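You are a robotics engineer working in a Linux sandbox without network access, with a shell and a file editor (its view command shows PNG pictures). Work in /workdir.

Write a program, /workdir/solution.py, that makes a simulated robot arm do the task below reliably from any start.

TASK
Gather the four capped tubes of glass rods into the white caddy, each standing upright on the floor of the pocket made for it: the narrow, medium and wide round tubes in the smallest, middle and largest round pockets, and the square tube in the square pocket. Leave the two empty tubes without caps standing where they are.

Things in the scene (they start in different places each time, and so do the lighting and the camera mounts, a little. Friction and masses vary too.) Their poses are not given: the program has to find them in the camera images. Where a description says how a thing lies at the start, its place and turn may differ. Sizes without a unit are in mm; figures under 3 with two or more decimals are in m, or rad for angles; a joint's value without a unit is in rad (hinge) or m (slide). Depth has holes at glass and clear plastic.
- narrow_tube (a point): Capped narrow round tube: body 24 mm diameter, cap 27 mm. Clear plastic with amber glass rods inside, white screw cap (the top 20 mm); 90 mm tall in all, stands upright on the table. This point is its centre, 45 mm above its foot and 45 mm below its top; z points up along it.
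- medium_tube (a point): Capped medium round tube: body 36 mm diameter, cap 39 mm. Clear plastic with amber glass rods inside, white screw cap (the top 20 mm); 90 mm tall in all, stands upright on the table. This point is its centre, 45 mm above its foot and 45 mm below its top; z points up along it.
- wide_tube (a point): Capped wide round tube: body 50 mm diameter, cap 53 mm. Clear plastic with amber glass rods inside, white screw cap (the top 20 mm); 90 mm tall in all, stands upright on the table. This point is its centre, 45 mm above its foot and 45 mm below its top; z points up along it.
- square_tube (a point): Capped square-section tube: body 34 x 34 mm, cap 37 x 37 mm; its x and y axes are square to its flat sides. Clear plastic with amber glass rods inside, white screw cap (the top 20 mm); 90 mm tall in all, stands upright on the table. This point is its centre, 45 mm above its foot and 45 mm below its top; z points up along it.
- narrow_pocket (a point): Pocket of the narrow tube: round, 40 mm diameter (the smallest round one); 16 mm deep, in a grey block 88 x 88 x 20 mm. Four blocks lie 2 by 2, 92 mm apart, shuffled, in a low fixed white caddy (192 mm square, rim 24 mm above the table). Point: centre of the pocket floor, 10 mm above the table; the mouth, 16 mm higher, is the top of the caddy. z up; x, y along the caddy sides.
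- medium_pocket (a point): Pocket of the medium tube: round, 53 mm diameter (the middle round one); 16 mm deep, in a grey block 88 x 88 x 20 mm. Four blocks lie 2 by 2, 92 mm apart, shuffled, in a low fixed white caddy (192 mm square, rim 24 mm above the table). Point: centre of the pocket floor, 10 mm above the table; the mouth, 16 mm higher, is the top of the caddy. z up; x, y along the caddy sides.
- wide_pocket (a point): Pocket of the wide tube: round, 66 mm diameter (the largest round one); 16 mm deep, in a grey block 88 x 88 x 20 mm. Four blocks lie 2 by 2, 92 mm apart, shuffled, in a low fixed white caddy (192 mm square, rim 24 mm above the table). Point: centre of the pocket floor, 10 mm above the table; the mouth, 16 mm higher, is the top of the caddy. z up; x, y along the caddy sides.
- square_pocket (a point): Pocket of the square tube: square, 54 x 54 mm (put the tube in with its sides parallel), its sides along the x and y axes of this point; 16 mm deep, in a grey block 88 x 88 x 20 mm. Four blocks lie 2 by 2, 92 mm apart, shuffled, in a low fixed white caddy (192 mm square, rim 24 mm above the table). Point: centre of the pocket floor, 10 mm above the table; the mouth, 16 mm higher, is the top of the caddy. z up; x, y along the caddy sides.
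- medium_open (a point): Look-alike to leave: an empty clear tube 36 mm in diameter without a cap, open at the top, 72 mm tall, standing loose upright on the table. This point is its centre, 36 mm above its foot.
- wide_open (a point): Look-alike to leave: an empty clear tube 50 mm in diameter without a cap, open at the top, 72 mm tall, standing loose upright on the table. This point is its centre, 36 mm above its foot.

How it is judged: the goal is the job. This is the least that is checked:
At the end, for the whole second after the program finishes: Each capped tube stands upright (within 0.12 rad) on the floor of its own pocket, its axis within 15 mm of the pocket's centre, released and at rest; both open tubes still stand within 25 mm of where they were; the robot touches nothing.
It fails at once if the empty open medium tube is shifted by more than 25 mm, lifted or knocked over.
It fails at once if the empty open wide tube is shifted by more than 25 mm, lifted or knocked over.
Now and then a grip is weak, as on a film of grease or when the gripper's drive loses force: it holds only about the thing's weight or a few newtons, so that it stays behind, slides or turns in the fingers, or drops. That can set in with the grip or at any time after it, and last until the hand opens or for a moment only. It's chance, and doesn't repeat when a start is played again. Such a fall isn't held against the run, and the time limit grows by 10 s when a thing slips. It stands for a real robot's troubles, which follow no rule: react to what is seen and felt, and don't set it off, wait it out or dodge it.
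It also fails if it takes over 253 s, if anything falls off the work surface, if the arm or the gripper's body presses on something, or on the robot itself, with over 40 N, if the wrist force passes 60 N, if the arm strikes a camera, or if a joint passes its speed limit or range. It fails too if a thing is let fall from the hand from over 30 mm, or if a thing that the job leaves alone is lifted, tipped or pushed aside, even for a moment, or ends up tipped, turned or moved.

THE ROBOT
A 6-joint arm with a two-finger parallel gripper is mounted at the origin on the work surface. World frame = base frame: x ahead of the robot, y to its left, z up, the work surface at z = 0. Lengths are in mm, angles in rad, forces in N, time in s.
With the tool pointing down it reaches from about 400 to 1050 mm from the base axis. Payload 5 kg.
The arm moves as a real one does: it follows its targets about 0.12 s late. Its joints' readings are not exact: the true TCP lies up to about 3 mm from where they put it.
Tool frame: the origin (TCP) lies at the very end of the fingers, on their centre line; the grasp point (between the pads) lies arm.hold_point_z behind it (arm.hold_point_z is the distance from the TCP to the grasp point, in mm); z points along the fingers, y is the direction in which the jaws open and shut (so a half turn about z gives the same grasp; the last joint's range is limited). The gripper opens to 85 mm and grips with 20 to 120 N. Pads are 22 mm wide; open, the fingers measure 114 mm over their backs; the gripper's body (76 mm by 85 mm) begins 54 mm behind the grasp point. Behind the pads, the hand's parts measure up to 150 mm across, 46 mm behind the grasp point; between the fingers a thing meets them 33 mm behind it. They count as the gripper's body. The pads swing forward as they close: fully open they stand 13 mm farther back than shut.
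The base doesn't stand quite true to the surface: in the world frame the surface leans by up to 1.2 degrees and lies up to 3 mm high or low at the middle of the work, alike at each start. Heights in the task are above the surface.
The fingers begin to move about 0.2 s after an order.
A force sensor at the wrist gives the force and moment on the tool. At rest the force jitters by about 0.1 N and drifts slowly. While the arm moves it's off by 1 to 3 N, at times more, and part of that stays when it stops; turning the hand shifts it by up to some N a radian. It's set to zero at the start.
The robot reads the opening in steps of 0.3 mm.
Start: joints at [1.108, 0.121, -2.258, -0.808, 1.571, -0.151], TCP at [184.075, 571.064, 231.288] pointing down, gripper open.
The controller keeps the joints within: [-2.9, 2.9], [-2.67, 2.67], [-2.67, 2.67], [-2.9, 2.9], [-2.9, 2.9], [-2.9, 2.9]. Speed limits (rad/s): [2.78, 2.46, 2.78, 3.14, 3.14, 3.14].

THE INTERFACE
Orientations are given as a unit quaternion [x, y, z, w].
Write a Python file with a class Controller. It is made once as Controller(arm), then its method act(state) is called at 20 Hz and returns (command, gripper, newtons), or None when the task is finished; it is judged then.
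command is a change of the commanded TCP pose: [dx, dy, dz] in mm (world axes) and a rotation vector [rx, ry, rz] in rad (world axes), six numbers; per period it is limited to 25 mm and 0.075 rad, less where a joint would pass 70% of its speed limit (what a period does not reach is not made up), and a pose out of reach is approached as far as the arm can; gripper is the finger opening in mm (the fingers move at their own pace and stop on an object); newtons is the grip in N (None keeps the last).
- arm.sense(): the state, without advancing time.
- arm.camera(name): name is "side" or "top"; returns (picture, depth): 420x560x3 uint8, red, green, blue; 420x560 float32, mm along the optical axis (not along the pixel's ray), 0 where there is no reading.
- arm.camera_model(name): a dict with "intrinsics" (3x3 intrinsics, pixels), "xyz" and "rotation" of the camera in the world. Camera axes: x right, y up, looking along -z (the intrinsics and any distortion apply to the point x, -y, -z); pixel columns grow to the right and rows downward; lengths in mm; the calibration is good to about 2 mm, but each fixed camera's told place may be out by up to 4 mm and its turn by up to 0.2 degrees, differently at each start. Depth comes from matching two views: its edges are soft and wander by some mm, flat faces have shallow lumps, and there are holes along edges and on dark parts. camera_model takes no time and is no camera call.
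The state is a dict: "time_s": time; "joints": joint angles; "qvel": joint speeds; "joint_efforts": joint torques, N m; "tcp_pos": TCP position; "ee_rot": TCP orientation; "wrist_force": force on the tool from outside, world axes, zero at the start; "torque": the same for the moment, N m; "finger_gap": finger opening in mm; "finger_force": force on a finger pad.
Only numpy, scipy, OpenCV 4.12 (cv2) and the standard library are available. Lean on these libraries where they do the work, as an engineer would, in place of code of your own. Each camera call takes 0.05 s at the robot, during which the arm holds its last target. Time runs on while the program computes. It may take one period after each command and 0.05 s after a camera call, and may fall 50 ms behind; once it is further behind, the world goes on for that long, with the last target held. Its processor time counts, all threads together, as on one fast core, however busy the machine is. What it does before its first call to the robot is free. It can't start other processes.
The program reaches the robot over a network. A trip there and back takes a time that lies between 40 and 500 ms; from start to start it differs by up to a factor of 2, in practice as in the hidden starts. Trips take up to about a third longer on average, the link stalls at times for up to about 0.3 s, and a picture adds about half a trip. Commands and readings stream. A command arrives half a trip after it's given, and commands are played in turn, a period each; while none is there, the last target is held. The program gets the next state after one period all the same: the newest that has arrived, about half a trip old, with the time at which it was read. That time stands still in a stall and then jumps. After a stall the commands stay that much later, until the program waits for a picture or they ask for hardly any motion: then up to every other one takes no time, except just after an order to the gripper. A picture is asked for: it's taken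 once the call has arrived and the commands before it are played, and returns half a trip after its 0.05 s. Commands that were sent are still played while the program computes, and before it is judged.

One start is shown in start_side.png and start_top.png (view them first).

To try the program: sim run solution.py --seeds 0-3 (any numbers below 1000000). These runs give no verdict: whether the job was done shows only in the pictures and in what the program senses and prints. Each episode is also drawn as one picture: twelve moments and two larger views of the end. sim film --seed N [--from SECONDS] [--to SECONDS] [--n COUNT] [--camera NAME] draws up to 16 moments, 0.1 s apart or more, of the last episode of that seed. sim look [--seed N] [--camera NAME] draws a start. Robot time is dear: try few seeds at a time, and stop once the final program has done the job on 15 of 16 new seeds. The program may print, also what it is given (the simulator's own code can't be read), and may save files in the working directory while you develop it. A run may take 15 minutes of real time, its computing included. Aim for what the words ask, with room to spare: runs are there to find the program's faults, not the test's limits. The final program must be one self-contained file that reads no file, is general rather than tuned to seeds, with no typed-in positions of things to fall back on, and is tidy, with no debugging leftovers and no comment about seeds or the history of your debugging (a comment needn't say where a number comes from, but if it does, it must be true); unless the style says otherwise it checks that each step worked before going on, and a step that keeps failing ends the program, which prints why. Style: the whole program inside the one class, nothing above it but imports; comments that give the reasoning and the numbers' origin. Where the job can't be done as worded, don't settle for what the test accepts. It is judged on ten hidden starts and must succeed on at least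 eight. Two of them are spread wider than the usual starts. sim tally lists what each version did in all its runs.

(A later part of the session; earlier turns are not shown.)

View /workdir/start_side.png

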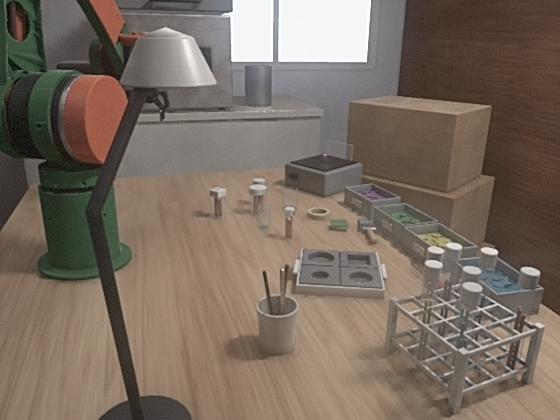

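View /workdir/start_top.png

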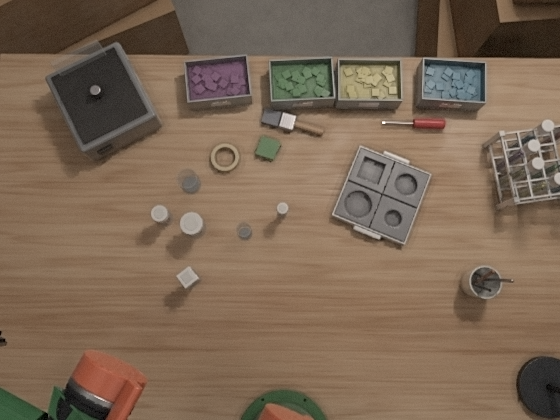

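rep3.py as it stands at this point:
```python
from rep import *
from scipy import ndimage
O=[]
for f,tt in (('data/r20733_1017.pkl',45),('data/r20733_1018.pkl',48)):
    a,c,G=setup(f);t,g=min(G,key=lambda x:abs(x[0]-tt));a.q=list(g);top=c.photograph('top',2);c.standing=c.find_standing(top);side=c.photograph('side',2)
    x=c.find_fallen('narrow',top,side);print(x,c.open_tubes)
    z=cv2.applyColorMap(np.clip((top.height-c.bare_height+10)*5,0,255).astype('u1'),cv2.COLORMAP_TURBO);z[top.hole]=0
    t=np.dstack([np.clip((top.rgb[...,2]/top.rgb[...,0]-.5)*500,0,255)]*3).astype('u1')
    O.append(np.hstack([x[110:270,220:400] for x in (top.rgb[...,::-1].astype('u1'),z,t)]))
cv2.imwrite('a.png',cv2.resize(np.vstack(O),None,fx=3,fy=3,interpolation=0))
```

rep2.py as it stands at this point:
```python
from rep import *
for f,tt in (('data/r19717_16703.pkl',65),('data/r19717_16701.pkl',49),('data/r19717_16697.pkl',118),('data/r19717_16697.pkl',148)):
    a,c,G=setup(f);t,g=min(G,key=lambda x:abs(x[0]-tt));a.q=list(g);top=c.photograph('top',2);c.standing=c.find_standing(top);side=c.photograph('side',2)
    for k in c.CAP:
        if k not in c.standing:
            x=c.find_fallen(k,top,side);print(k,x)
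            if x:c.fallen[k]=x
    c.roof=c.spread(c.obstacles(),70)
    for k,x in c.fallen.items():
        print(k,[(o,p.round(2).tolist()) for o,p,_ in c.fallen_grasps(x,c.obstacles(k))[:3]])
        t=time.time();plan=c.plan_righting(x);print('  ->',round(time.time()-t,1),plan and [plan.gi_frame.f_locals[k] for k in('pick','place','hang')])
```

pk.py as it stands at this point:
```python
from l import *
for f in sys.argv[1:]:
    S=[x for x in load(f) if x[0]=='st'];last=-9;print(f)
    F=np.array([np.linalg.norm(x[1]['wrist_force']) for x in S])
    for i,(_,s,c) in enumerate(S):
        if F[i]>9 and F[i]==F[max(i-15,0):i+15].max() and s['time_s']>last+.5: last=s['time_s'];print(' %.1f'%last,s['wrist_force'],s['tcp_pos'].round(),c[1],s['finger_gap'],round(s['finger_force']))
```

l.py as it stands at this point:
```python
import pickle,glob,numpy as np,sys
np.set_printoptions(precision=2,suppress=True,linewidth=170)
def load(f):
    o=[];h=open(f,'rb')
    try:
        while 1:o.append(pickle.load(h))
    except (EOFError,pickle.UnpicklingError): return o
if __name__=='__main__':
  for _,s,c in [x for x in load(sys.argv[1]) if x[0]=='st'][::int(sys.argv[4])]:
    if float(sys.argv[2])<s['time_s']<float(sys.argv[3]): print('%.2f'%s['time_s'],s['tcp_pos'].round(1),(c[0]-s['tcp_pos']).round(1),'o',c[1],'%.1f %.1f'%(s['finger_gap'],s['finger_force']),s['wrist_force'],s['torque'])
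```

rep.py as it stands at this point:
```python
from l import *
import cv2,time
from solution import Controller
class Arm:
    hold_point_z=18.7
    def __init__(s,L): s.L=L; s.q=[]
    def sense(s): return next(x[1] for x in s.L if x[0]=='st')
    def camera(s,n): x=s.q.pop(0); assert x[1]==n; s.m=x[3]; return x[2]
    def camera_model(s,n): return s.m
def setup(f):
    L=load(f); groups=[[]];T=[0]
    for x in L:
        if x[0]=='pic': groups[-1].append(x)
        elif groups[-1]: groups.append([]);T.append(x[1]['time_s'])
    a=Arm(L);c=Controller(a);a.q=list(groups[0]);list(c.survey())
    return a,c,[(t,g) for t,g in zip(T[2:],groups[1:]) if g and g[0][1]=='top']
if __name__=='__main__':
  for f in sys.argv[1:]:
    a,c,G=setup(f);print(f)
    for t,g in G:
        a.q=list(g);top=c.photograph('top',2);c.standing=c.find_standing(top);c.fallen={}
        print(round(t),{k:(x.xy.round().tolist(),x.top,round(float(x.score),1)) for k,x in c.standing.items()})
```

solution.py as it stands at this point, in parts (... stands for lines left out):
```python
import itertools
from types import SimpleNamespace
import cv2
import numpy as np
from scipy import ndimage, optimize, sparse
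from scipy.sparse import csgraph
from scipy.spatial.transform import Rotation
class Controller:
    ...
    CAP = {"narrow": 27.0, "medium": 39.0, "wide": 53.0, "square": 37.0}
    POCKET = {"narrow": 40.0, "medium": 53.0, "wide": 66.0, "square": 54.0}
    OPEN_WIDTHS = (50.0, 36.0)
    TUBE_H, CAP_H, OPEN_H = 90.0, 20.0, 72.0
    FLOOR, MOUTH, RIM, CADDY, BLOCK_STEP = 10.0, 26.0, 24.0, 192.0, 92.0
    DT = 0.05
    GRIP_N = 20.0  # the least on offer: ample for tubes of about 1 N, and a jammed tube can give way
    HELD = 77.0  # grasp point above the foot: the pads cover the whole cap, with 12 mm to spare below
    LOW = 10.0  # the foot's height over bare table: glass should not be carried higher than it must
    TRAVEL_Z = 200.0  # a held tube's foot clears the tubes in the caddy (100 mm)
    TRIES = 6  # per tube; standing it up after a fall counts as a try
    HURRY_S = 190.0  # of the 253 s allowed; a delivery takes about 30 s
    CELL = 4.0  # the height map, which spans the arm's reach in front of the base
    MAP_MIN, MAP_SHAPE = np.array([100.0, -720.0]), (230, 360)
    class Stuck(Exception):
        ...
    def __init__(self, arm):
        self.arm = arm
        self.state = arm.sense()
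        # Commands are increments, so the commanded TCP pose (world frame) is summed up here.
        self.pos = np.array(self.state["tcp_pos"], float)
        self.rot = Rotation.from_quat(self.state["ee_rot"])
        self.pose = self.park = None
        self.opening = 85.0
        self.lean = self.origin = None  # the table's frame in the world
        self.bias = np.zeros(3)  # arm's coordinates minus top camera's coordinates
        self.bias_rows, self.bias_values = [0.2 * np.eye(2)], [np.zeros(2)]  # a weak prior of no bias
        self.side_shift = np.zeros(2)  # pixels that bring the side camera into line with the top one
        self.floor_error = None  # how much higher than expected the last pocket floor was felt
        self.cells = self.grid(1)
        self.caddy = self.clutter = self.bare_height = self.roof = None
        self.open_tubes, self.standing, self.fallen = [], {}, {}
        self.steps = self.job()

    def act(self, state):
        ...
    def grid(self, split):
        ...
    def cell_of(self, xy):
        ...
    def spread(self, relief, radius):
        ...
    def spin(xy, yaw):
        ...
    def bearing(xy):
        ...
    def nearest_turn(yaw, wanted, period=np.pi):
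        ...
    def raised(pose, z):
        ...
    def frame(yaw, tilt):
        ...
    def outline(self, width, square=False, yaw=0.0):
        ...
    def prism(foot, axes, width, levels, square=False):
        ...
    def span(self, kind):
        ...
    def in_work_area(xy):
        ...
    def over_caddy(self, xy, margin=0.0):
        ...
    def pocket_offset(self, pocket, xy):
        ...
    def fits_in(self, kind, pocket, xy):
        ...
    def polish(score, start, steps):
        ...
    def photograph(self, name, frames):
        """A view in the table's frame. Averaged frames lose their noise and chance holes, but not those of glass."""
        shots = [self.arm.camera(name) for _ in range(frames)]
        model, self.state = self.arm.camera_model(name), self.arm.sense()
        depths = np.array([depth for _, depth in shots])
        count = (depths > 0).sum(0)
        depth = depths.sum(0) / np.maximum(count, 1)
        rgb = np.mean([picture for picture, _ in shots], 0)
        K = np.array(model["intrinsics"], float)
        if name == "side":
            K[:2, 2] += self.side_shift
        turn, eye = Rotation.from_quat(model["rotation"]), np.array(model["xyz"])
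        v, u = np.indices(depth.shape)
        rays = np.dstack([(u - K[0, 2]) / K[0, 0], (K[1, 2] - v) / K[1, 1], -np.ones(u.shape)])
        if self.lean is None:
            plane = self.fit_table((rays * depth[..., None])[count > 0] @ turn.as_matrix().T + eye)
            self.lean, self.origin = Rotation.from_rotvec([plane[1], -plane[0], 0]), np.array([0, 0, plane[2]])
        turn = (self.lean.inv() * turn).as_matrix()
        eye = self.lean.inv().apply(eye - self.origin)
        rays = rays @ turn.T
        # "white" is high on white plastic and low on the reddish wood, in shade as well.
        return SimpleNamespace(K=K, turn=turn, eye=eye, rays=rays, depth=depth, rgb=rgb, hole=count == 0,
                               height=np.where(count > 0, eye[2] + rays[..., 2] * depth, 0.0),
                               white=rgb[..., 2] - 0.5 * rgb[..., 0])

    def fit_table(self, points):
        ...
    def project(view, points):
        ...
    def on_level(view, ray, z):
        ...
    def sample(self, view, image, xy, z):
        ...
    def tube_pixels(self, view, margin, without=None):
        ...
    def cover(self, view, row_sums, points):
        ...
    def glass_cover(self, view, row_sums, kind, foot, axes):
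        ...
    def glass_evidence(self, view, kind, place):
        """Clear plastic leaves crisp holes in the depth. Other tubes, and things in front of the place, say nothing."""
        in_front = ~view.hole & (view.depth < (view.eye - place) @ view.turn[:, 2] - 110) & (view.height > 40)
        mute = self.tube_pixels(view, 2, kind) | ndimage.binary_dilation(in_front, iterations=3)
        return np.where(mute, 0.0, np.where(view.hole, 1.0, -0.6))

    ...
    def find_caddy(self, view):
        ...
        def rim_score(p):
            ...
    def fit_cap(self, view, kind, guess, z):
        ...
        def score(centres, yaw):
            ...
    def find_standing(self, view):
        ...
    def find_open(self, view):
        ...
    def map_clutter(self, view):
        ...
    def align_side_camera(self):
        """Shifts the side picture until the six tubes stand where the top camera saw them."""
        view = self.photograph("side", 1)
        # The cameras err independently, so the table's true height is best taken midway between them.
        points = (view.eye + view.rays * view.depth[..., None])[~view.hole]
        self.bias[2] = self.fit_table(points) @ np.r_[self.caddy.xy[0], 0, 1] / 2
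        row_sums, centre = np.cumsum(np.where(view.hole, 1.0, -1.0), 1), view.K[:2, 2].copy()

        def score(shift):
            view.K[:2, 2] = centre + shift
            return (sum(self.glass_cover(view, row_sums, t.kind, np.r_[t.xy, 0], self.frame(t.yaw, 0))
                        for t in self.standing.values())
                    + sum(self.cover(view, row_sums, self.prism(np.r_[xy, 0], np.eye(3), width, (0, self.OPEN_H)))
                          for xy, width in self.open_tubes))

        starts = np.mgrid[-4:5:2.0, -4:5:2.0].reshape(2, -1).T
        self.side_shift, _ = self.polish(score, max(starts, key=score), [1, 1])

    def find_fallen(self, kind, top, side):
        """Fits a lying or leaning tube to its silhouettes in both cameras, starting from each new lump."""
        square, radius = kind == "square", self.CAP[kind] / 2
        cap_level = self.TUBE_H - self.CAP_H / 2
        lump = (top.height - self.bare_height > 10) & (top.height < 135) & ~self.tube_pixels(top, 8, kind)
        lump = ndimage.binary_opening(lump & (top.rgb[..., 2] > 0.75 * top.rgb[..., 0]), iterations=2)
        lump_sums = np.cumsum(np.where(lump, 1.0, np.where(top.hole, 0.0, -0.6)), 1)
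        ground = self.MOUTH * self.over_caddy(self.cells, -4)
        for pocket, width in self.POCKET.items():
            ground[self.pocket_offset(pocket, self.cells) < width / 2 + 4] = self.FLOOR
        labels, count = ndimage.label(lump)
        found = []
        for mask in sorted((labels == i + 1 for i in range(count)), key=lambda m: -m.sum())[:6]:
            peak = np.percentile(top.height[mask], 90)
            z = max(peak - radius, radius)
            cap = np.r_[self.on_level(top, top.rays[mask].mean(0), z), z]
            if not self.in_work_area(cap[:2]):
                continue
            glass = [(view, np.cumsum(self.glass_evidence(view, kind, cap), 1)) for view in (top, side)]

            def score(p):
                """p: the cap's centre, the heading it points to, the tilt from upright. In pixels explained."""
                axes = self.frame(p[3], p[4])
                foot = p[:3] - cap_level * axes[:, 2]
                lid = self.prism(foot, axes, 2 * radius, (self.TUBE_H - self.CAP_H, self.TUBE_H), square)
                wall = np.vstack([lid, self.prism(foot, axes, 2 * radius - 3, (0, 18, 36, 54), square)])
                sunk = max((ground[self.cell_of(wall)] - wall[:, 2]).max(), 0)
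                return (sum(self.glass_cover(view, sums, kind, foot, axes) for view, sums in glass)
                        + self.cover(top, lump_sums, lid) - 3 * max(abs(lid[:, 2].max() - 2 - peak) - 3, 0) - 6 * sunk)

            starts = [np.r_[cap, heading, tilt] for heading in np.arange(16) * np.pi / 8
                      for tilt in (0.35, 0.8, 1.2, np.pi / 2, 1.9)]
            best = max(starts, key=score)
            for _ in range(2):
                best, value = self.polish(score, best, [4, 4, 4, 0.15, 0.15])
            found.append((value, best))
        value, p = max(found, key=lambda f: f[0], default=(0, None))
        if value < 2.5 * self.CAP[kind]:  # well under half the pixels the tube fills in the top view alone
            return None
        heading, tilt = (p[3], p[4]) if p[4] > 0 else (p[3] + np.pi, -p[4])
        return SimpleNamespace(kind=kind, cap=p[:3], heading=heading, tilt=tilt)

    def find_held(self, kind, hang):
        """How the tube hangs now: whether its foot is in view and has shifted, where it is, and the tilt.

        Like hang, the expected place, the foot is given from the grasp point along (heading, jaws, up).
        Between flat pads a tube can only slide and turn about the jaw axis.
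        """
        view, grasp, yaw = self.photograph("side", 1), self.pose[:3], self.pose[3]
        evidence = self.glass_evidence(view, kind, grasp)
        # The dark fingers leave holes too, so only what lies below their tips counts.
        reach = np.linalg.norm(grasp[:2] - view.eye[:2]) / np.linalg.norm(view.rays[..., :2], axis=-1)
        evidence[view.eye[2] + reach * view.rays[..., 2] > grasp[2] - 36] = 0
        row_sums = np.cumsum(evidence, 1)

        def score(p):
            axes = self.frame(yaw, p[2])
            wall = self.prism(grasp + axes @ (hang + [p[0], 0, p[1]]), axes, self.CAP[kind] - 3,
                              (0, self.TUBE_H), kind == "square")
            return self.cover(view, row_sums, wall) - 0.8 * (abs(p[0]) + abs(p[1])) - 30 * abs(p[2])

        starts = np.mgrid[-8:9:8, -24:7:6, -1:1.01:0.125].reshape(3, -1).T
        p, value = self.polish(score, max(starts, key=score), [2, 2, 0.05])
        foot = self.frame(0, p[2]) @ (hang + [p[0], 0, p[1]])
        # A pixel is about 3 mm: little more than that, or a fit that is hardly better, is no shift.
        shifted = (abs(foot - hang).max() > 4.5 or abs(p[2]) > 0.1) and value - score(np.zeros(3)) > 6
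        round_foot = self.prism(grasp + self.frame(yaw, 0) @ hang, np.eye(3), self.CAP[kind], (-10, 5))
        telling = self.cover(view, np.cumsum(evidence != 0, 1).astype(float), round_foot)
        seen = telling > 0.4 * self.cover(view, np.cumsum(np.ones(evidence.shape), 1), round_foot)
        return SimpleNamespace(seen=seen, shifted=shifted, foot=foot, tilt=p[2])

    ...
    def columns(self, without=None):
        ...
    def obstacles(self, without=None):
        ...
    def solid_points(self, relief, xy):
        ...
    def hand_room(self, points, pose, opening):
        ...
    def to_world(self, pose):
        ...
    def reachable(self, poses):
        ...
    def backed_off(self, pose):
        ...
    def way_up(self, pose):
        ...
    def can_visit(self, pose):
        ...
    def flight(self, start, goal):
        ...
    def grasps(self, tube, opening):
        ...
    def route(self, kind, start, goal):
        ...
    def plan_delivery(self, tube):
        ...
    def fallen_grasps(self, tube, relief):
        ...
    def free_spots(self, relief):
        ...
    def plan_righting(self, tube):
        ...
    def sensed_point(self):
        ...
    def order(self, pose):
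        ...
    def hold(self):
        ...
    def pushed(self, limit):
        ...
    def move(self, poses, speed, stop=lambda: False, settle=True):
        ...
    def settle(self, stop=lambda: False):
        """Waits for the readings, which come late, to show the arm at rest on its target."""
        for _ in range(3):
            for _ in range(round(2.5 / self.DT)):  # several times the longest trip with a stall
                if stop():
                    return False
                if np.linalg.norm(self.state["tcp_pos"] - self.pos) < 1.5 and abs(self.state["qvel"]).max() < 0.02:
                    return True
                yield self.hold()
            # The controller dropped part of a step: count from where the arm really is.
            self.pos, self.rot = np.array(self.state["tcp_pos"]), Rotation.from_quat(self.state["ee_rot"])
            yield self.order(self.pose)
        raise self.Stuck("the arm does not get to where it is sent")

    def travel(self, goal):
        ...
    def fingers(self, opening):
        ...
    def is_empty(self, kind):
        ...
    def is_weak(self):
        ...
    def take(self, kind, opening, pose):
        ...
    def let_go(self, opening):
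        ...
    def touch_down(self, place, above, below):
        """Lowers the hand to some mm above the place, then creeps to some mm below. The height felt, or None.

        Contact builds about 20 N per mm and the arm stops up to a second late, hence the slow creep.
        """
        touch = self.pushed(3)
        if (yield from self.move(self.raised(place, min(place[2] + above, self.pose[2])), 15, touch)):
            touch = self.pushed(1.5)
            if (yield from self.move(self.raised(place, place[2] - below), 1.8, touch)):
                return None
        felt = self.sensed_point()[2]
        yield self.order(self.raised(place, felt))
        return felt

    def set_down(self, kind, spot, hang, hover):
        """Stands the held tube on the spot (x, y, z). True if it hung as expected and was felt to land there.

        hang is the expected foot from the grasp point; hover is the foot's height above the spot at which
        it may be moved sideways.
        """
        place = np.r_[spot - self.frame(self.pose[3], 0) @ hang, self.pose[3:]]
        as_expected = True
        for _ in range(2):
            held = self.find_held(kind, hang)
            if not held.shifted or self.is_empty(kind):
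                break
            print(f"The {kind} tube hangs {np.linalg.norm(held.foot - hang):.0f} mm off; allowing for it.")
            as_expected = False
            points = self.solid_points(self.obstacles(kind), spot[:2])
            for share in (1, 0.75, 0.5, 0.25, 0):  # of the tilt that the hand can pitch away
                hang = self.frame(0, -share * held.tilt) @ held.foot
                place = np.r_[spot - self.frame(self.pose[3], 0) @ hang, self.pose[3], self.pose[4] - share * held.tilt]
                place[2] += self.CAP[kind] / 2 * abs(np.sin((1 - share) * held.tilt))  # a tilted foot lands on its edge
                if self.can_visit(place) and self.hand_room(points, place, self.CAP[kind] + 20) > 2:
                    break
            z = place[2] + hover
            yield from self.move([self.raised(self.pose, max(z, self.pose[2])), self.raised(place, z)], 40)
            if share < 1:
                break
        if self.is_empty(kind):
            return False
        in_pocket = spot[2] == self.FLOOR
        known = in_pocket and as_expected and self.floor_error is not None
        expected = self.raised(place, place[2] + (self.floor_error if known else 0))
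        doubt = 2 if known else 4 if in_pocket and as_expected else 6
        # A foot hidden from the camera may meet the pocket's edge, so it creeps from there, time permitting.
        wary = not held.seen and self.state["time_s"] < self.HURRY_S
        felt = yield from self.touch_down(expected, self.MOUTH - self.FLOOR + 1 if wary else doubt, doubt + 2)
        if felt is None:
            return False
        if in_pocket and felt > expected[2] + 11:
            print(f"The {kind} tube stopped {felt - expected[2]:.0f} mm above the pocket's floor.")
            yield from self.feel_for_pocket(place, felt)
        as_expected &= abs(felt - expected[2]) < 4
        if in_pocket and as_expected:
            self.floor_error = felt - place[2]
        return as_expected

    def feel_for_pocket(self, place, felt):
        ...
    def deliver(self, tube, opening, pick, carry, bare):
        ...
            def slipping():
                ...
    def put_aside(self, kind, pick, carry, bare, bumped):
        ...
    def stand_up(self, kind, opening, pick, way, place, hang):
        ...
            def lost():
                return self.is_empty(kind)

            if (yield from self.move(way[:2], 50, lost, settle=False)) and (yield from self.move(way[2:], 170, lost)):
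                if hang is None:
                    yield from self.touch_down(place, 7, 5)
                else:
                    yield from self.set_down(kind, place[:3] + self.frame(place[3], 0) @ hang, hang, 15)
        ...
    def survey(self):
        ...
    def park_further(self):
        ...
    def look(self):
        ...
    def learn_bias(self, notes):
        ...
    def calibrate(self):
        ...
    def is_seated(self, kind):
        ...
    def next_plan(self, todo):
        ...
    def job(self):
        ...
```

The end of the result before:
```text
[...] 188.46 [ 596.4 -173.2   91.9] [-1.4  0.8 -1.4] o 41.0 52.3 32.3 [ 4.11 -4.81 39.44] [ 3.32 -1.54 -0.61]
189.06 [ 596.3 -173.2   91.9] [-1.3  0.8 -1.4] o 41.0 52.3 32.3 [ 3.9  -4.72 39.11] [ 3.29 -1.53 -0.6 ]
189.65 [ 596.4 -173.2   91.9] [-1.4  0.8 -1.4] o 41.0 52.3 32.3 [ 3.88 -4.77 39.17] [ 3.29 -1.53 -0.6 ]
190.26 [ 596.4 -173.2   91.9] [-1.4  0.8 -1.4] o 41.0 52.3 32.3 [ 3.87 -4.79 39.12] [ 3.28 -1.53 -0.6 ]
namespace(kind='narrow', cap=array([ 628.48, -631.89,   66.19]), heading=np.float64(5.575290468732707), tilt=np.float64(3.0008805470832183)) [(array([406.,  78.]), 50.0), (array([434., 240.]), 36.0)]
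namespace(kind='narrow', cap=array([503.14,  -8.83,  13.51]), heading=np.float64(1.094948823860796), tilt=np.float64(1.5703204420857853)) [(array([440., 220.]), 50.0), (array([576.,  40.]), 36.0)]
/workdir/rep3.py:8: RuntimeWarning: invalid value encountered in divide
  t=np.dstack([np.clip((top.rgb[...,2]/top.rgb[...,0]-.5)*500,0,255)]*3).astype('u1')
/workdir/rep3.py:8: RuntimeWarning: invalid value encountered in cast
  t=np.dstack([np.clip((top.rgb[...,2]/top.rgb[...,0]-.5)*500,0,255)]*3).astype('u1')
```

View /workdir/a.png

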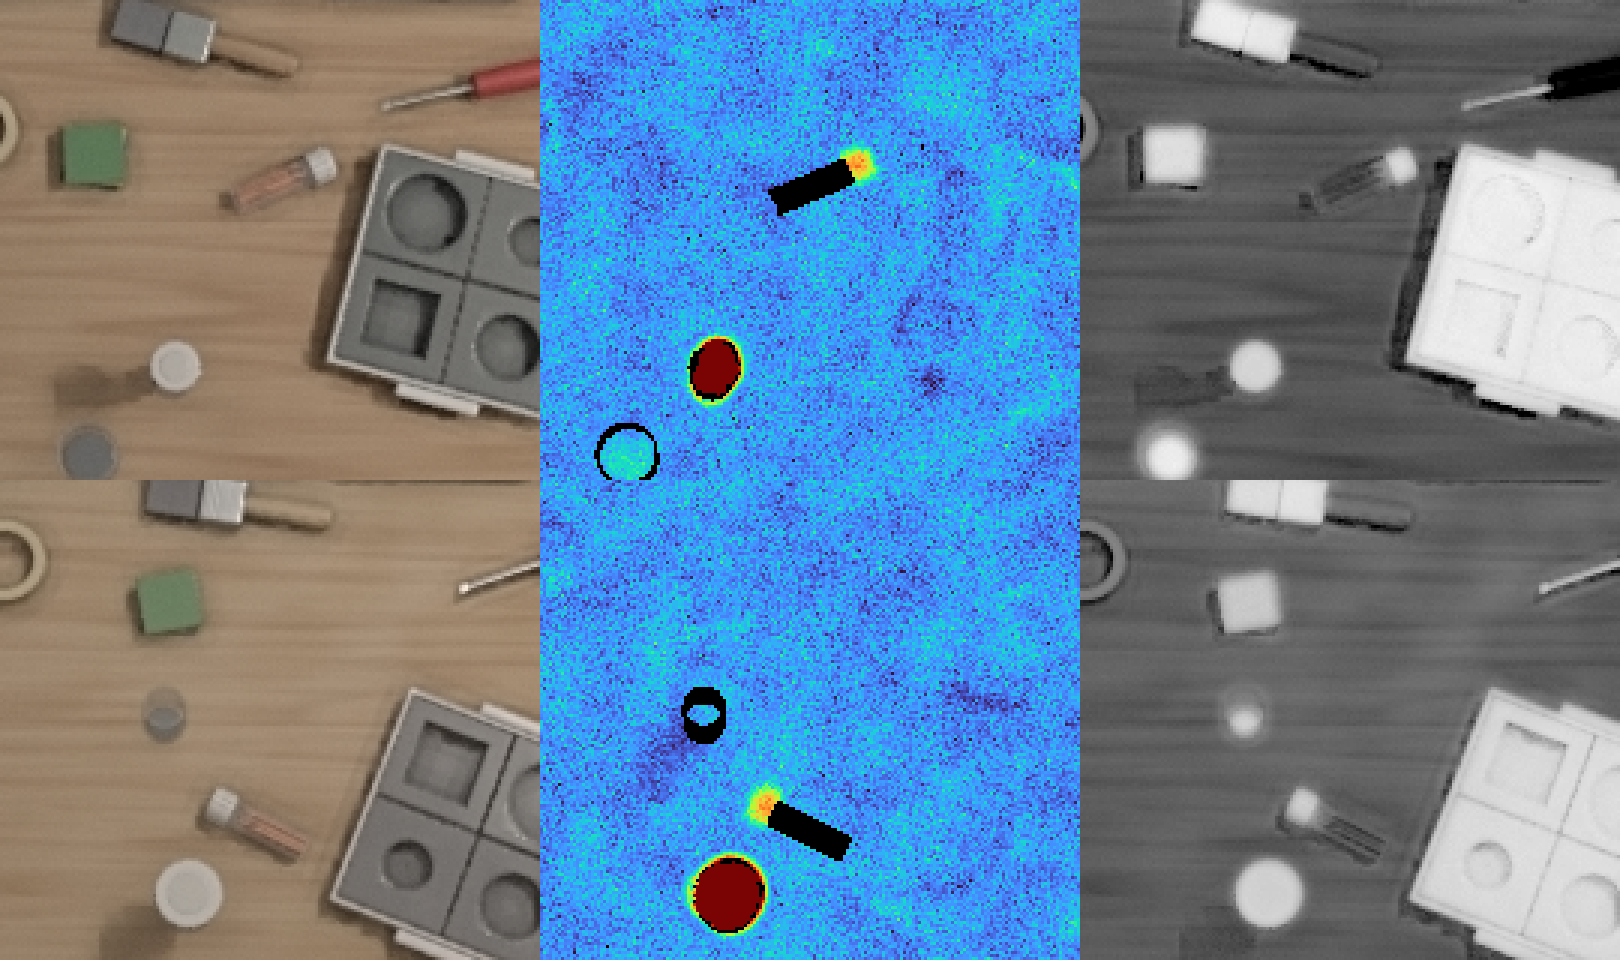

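```bash
cd /workdir; python3 - <<'E'
s=open('solution.py').read()
def rep(a,b):
    global s
    assert s.count(a)==1,a
    s=s.replace(a,b)
rep('''        lump = ndimage.binary_opening(lump & (top.rgb[..., 2] > 0.75 * top.rgb[..., 0]), iterations=2)
''','''        lump &= ~ndimage.maximum_filter(self.bare_height > 60, 15)  # the edges of tall things flicker
        lump = ndimage.binary_opening(lump & (top.rgb[..., 2] > 0.75 * top.rgb[..., 0]))  # caps are less red than wood
''')
rep('''            # The controller dropped part of a step: count from where the arm really is.
''','''            if np.linalg.norm(self.state["wrist_force"]) > 8:  # beyond the sensor's drift: something is in the way
                yield self.order(np.r_[self.sensed_point(), self.pose[3:]])
                return False
            # The controller dropped part of a step: count from where the arm really is.
''')
rep('''        doubt = 2 if known else 4 if in_pocket and as_expected else 6
''','''        # How far off the height may be: least where the floor was felt before, most after a shift or a fall.
        doubt = 2 if known else 4 if as_expected and hang[2] == -self.HELD else 10
''')
rep('''        felt = yield from self.touch_down(expected, self.MOUTH - self.FLOOR + 1 if wary else doubt, doubt + 2)''','''        felt = yield from self.touch_down(expected, self.MOUTH - self.FLOOR + 1 if wary else doubt, min(doubt + 2, 8))''')
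rep("hang, hang, 15)","hang, hang, 18)")
rep("self.touch_down(place, 7, 5)","self.touch_down(place, 9, 5)")
open('solution.py','w').write(s)
E
python3 rep3.py 2>/dev/null; python3 rep2.py | grep -v '^wide \[\|^square \['; cat > devlite.py <<'E'
E
rm -f data/r18* data/r19503*; time sim run solution.py --seeds 100-107
```

```text
namespace(kind='narrow', cap=array([ 654.71, -114.7 ,   15.87]), heading=np.float64(5.141560396655935), tilt=np.float64(1.540142500314504)) [(array([406.,  78.]), 50.0), (array([434., 240.]), 36.0)]
namespace(kind='narrow', cap=array([502.81,  -8.57,  13.56]), heading=np.float64(1.103214694397978), tilt=np.float64(1.576351159681611)) [(array([440., 220.]), 50.0), (array([576.,  40.]), 36.0)]
wide namespace(kind='wide', cap=array([ 430.3 , -114.19,   26.57]), heading=np.float64(4.16961347478856), tilt=np.float64(1.5629541286027988))
square namespace(kind='square', cap=array([ 507.47, -142.85,   18.72]), heading=np.float64(3.7209148083873846), tilt=np.float64(1.5492288867465727))
  -> 0.2 [array([ 436.5 , -103.91,   36.15,   -2.11,   -0.3 ]), array([ 645.44, -256.52,   36.17,   -0.38,   -0.29]), None]
  -> 0.4 [array([ 536.75, -123.7 ,   34.61,   -2.56,    0.6 ]), array([ 637.53, -238.31,   45.36,   -2.52,   -0.95]), array([ 16.64,  -0.  , -45.36])]
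narrow namespace(kind='narrow', cap=array([ 378.04, -112.23,   14.13]), heading=np.float64(4.473747750075868), tilt=np.float64(1.5441546337592238))
narrow []
  -> 0.3 None
wide namespace(kind='wide', cap=array([486.25, -39.38,  26.5 ]), heading=np.float64(1.8478753941723314), tilt=np.float64(1.5707672393720946))
square namespace(kind='square', cap=array([684.22, -42.23,  18.56]), heading=np.float64(1.686093984896474), tilt=np.float64(1.5654011436094084))
  -> 0.2 [array([489.54, -50.93,  29.72,   1.85,   0.3 ]), array([ 558.29, -410.73,   68.  ,    1.01,   -1.27]), array([  3.22,   0.  , -68.  ])]
  -> 0.3 None
wide namespace(kind='wide', cap=array([ 592.01, -448.81,   25.28]), heading=np.float64(5.632745151101708), tilt=np.float64(1.559116126175438))
square namespace(kind='square', cap=array([683.77, -42.24,  18.55]), heading=np.float64(1.700508663200178), tilt=np.float64(1.5654173616672038))
  -> 0.5 [array([ 592.01, -448.81,   25.28,   -0.65,    0.  ]), array([618.14, 139.72,  26.5 ,   0.22,   0.01]), None]
  -> 0.4 None
seed 100: ran (165.23 s, 5.32 s of it while the program computed)
  peaks (forces smoothed over 0.04 s; joint_speed as a share of its limit): {'wrist_N': 27.73, 'joint_speed': 0.32}
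  printed:
    Taking the wide tube to its pocket.
    The wide tube hangs 16 mm off; allowing for it.
    The wide tube hangs 17 mm off; allowing for it.
    Taking the square tube to its pocket.
    Taking the narrow tube to its pocket.
    Taking the medium tube to its pocket.
    All four tubes stand in their pockets; mm off centre: narrow 1.5, medium 0.6, wide 2.2, square 2.1
seed 101: ran (137.62 s, 4.31 s of it while the program computed)
  peaks (forces smoothed over 0.04 s; joint_speed as a share of its limit): {'wrist_N': 29.77, 'joint_speed': 0.38}
  printed:
    Taking the square tube to its pocket.
    Taking the medium tube to its pocket.
    Taking the narrow tube to its pocket.
    Taking the wide tube to its pocket.
    All four tubes stand in their pockets; mm off centre: narrow 4.1, medium 2.8, wide 0.9, square 4.2
seed 102: ran (144.13 s, 4.33 s of it while the program computed)
  peaks (forces smoothed over 0.04 s; joint_speed as a share of its limit): {'wrist_N': 27.23, 'joint_speed': 0.28}
  printed:
    Taking the narrow tube to its pocket.
    Taking the wide tube to its pocket.
    Taking the medium tube to its pocket.
    The grip on the medium tube is weak; gripping again.
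    Taking the square tube to its pocket.
    All four tubes stand in their pockets; mm off centre: narrow 1.2, medium 2.2, wide 2.5, square 1.9
seed 103: ran (137.38 s, 4.18 s of it while the program computed)
  peaks (forces smoothed over 0.04 s; joint_speed as a share of its limit): {'wrist_N': 32.27, 'joint_speed': 0.3}
  printed:
    Taking the square tube to its pocket.
    Taking the narrow tube to its pocket.
    Taking the wide tube to its pocket.
    Taking the medium tube to its pocket.
    All four tubes stand in their pockets; mm off centre: narrow 2.2, medium 2.0, wide 1.4, square 2.5
seed 104: ran (135.7 s, 3.98 s of it while the program computed)
  peaks (forces smoothed over 0.04 s; joint_speed as a share of its limit): {'wrist_N': 23.08, 'joint_speed': 0.29}
  printed:
    Taking the wide tube to its pocket.
    Taking the narrow tube to its pocket.
    The grip on the narrow tube is weak; gripping again.
    Taking the square tube to its pocket.
    Taking the medium tube to its pocket.
    All four tubes stand in their pockets; mm off centre: narrow 0.5, medium 0.9, wide 2.1, square 1.4
seed 105: ran (129.86 s, 4.45 s of it while the program computed)
  peaks (forces smoothed over 0.04 s; joint_speed as a share of its limit): {'wrist_N': 26.89, 'joint_speed': 0.26}
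  printed:
    Taking the medium tube to its pocket.
    Taking the wide tube to its pocket.
    Taking the square tube to its pocket.
    Taking the narrow tube to its pocket.
    All four tubes stand in their pockets; mm off centre: narrow 1.6, medium 1.0, wide 1.2, square 0.8
seed 106: ran (127.31 s, 3.52 s of it while the program computed)
  peaks (forces smoothed over 0.04 s; joint_speed as a share of its limit): {'wrist_N': 19.64, 'joint_speed': 0.29}
  printed:
    Taking the wide tube to its pocket.
    Taking the square tube to its pocket.
    Taking the narrow tube to its pocket.
    Taking the medium tube to its pocket.
    All four tubes stand in their pockets; mm off centre: narrow 1.3, medium 1.0, wide 1.8, square 1.1
seed 107: ran (136.82 s, 4.15 s of it while the program computed)
  peaks (forces smoothed over 0.04 s; joint_speed as a share of its limit): {'wrist_N': 31.23, 'joint_speed': 0.31}
  printed:
    Taking the square tube to its pocket.
    Taking the narrow tube to its pocket.
    Taking the wide tube to its pocket.
    Taking the medium tube to its pocket.
    All four tubes stand in their pockets; mm off centre: narrow 1.1, medium 1.7, wide 0.9, square 1.3
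seed 100 drawn, picture: /workdir/pics/film_41_100.png
seed 101 drawn, picture: /workdir/pics/film_41_101.png
seed 102 drawn, picture: /workdir/pics/film_41_102.png
seed 103 drawn, picture: /workdir/pics/film_41_103.png
seed 104 drawn, picture: /workdir/pics/film_41_104.png
seed 105 drawn, picture: /workdir/pics/film_41_105.png
seed 106 drawn, picture: /workdir/pics/film_41_106.png
seed 107 drawn, picture: /workdir/pics/film_41_107.png
8 run

real	6m22.795s
user	0m0.046s
sys	0m0.008s
```

```bash
cd /workdir; sim film --seed 100 --from 34 --to 52 --n 9 --camera side; cat solution.py devtail.py > dev.py; cat >> dev.py <<'E'
    def is_seated(s,k): return super().is_seated(k) or super().is_seated('wide')
E
sim run dev.py --seeds 100
```

```text
picture: /workdir/pics/part_2_100.png
seed 100: ran (55.94 s, 1.77 s of it while the program computed)
  peaks (forces smoothed over 0.04 s; joint_speed as a share of its limit): {'wrist_N': 28.22, 'joint_speed': 0.32}
  printed:
    /workdir/data/r21534_22358.pkl
      bias [ 2.1  5.7 -3.9] [-0.2  0.9] 25.85
    Taking the wide tube to its pocket.
      held 35.1 [0.12 0.02 0.01] True
      held 40.7 [ 0.01 -0.04 -0.  ] True
      touch 46.5 0.0 (4, 6)
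    All four tubes stand in their pockets; mm off centre: narrow 475.0, medium 441.8, wide 2.0, square 435.3
seed 100 drawn, picture: /workdir/pics/film_42_100.png
1 run
```

View /workdir/pics/part_2_100.png

```bash
cd /workdir; python3 pk.py data/r21534_22358.pkl data/r20734_1020.pkl;python3 l.py data/r21534_22358.pkl 46 48 2 | cut -c1-110
```

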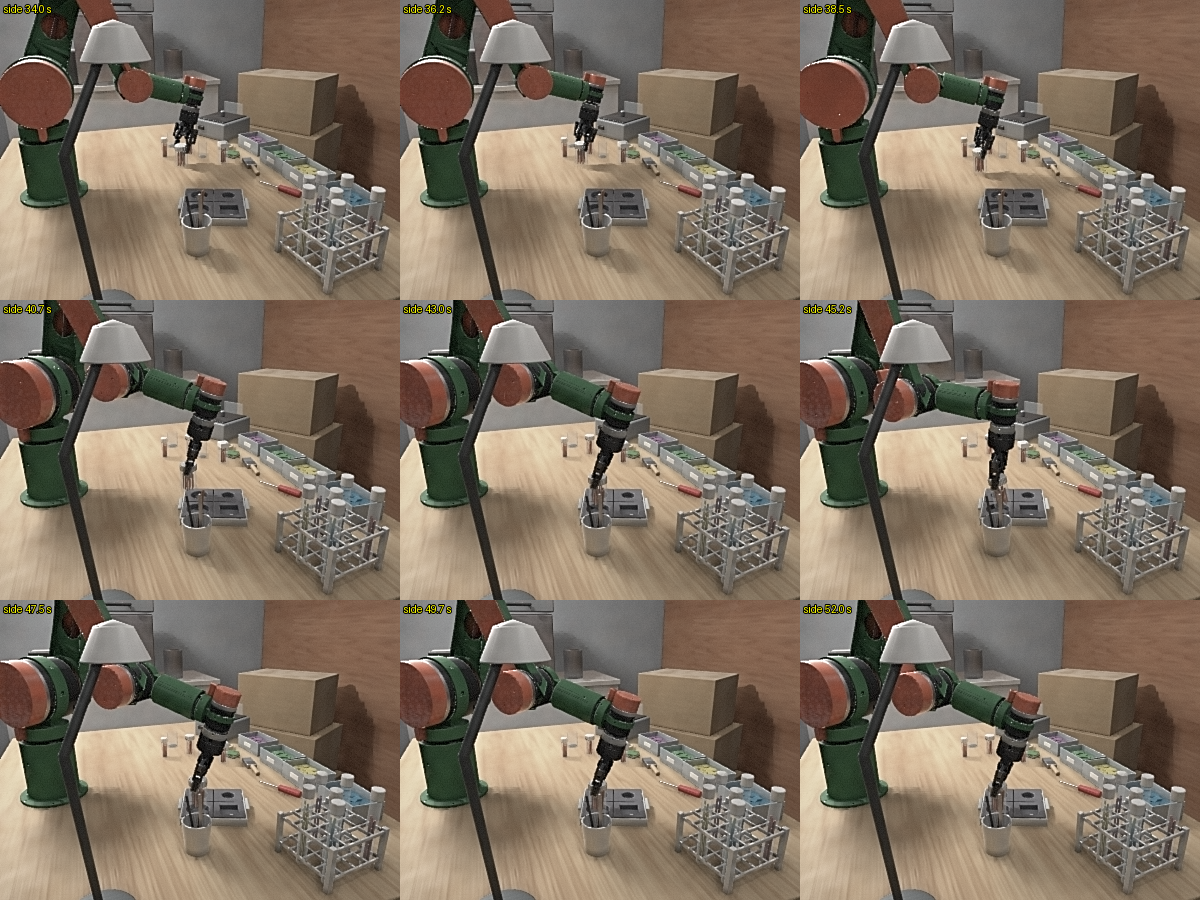

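```text
data/r21534_22358.pkl
 19.2 [-3.14  0.08  9.  ] [473.  91.  58.] 41.0 52.614000000000004 19
 47.0 [-5.03  7.29 28.16] [ 409. -305.   66.] 73.0 52.281 23
data/r20734_1020.pkl
 65.5 [-1.77 -0.46 15.26] [ 626. -150.   37.] 63.0 34.965 21
 80.0 [-1.09 -1.18  9.23] [575. 252.  65.] 41.0 52.281 19
 102.2 [-0.07  1.17 10.34] [712.  52.  33.] 41.0 50.616 20
 116.8 [-0.06  2.05 11.1 ] [ 588. -341.   70.] 77.0 50.283 22
 168.8 [-0.56  3.03 13.84] [485.  -8.  68.] 61.0 36.63 25
 215.6 [-3.08 -0.82 19.35] [259. 319.  70.] 51.0 25.641000000000002 21
46.06 [ 408.2 -304.3   67.1] [-0.2 -0.3 -1.6] o 41.0 52.3 21.3 [-0.6   0.35 -1.33] [-0.17 -0.24 -0.01]
46.15 [ 408.2 -304.4   67. ] [-0.2 -0.3 -1.6] o 41.0 52.3 21.3 [-0.67  0.46 -1.27] [-0.16 -0.25 -0.  ]
46.24 [ 408.2 -304.3   66.8] [-0.3 -0.3 -1.6] o 41.0 52.3 21.3 [-0.44  0.53 -1.15] [-0.16 -0.24 -0.  ]
46.34 [ 408.2 -304.3   66.6] [-0.2 -0.3 -1.6] o 41.0 52.3 21.3 [-0.39  0.43 -1.13] [-0.15 -0.23  0.  ]
46.45 [ 408.1 -304.2   66.4] [-0.2 -0.4  0. ] o 41.0 52.3 21.5 [0.04 0.5  2.2 ] [-0.05 -0.21 -0.02]
46.55 [ 408.2 -304.4   66.3] [-0.3 -0.3  0.1] o 73.0 52.3 21.9 [-2.04  2.28  8.96] [ 0.52  0.41 -0.03]
46.65 [ 408.3 -304.4   66.3] [-0.4 -0.2  0.1] o 73.0 52.3 22.1 [-2.8   3.41 12.91] [ 0.87  0.71 -0.05]
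46.75 [ 408.4 -304.6   66.3] [-0.5 -0.1  0.1] o 73.0 52.3 22.3 [-3.77  3.68 17.26] [ 1.05  1.05 -0.04]
46.85 [ 408.5 -304.7   66.2] [-0.6  0.   0.1] o 73.0 52.3 22.9 [-4.68  6.01 24.75] [ 1.69  1.53 -0.1 ]
46.96 [ 408.6 -304.7   66.3] [-0.7  0.1  0.1] o 73.0 52.3 23.1 [-5.03  7.29 28.16] [ 2.05  1.73 -0.14]
47.05 [ 408.5 -304.6   66.3] [-0.5 -0.   0.1] o 73.0 52.3 22.6 [-3.89  4.79 19.82] [ 1.26  1.22 -0.06]
47.16 [ 408.2 -304.3   66.4] [-0.2 -0.3 -0. ] o 73.0 52.3 21.4 [-0.24  0.09  0.97] [-0.19 -0.18  0.01]
47.25 [ 408.  -304.2   66.3] [-0.  -0.5  0.1] o 73.0 64.3 0.0 [-0.48  0.64  0.6 ] [-0.11 -0.17 -0.01]
47.36 [ 407.9 -304.1   66.3] [ 0.  -0.6  0.1] o 73.0 72.9 0.0 [-0.45  0.27  0.69] [-0.12 -0.17 -0.  ]
47.45 [ 408.  -304.1   66.4] [-0.  -0.5 -0. ] o 73.0 72.9 0.0 [-0.44  0.55  0.57] [-0.12 -0.16 -0.01]
47.55 [ 408.  -304.2   66.6] [-0.1 -0.5 -0.2] o 73.0 72.9 0.0 [-0.51  0.46  0.41] [-0.12 -0.16 -0.01]
47.66 [ 408.1 -304.2   66.8] [ 0.3 -0.6  1. ] o 73.0 72.9 0.0 [-0.41  0.38  0.63] [-0.12 -0.16 -0.01]
47.75 [ 408.1 -304.2   66.8] [ 1.1 -1.2  4.3] o 73.0 72.9 0.0 [-0.45  0.49  0.47] [-0.11 -0.17 -0.  ]
47.81 [ 408.1 -304.2   66.8] [ 2.5 -2.1  9.6] o 73.0 72.9 0.0 [-0.6   0.54  0.51] [-0.12 -0.17 -0.  ]
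47.96 [ 408.1 -304.2   66.8] [ 4.4 -3.3 16.7] o 73.0 72.9 0.0 [-0.56  0.39  0.46] [-0.12 -0.16  0.  ]
```

```bash
cd /workdir; python3 - <<'E'
import re
s=open('solution.py').read()
def rep(a,b):
    global s
    assert s.count(a)==1,a
    s=s.replace(a,b)
rep('''        self.floor_error = None ''','''        self.side_blind = None  # pixels where thin or dark things leave holes in the side camera's depth
        self.floor_error = None ''')
rep("SimpleNamespace(K=K, turn=turn, eye=eye, rays=rays, depth=depth, rgb=rgb, hole=count == 0,","SimpleNamespace(name=name, K=K, turn=turn, eye=eye, rays=rays, depth=depth, rgb=rgb, hole=count == 0,")
rep('''        return np.where(mute, 0.0, np.where''','''        if view.name == "side":
            mute |= self.side_blind
        return np.where(mute, 0.0, np.where''')
rep('''        view = self.photograph("side", 1)
        # The cameras err''','''        view = self.photograph("side", 2)
        # The cameras err''')
rep('''        self.side_shift, _ = self.polish(score, max(starts, key=score), [1, 1])
''','''        self.side_shift, _ = self.polish(score, max(starts, key=score), [1, 1])
        view.K[:2, 2] = centre + self.side_shift
        holes = (view.hole | (view.height > 120)) & ~self.tube_pixels(view, 14)
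        self.side_blind = ndimage.binary_dilation(ndimage.binary_opening(holes, np.ones((2, 1))), iterations=4)
''')
rep('''    def find_held(self, kind, hang):
        """How''','''    def find_held(self, kind, hang):
        """Looks at the held tube. A shift is believed only if a second, cleaner picture shows it too."""
        held = self.fit_held(self.photograph("side", 1), kind, hang)
        return self.fit_held(self.photograph("side", 2), kind, hang) if held.shifted else held

    def fit_held(self, view, kind, hang):
        """How''')
rep('''view, grasp, yaw = self.photograph("side", 1), self.pose[:3], self.pose[3]''','''grasp, yaw = self.pose[:3], self.pose[3]''')
rep('''place[2] - below), 1.8, touch)):''','''place[2] - below), 1.3 if above < 5 else 1.8, touch)):''')
open('solution.py','w').write(s)
E
cat > rep4.py <<'E'
from rep import *
import rep
def setup2(f):
    L=load(f);pics=[x for x in L if x[0]=='pic'];a=Arm(L);c=Controller(a);a.q=pics[:4]+[pics[3]];list(c.survey());return L,a,c
O=[]
for f in ['data/r21534_22358.pkl','data/r20308_26028.pkl']:
    L,a,c=setup2(f);prev=None;n=0
    kind='wide'
    for x in L:
        if x[0]=='st':prev=x
        elif x[1]=='side' and prev and n<2:
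            n+=1;a.q=[x];v=c.photograph('side',1);c.pose=prev[2][2];h=c.fit_held(v,kind,np.array([0,0,-77.]));print(h)
            e=c.glass_evidence(v,kind,c.pose[:3]);im=v.rgb[...,::-1].copy();im[e>0]=im[e>0]*.5+(0,0,127);im[e==0]=im[e==0]*.5+(127,0,0)
            O.append(im[130:350,170:450].astype('u1'))
cv2.imwrite('a.png',cv2.resize(np.vstack([np.hstack(O[:2]),np.hstack(O[2:4])]),None,fx=3,fy=3,interpolation=0))
E
python3 rep4.py
```

View /workdir/a.png

```text
namespace(seen=np.True_, shifted=np.False_, foot=array([ -0.69,   0.  , -76.98]), tilt=np.float64(0.01034139279774886))
namespace(seen=np.False_, shifted=np.False_, foot=array([  0.26,   0.  , -76.4 ]), tilt=np.float64(-0.003269128337857515))
namespace(seen=np.True_, shifted=np.True_, foot=array([-23.41,   0.  , -73.18]), tilt=np.float64(0.2970299564531005))
namespace(seen=np.True_, shifted=np.True_, foot=array([-23.65,   0.  , -72.94]), tilt=np.float64(0.31315832339303395))
```

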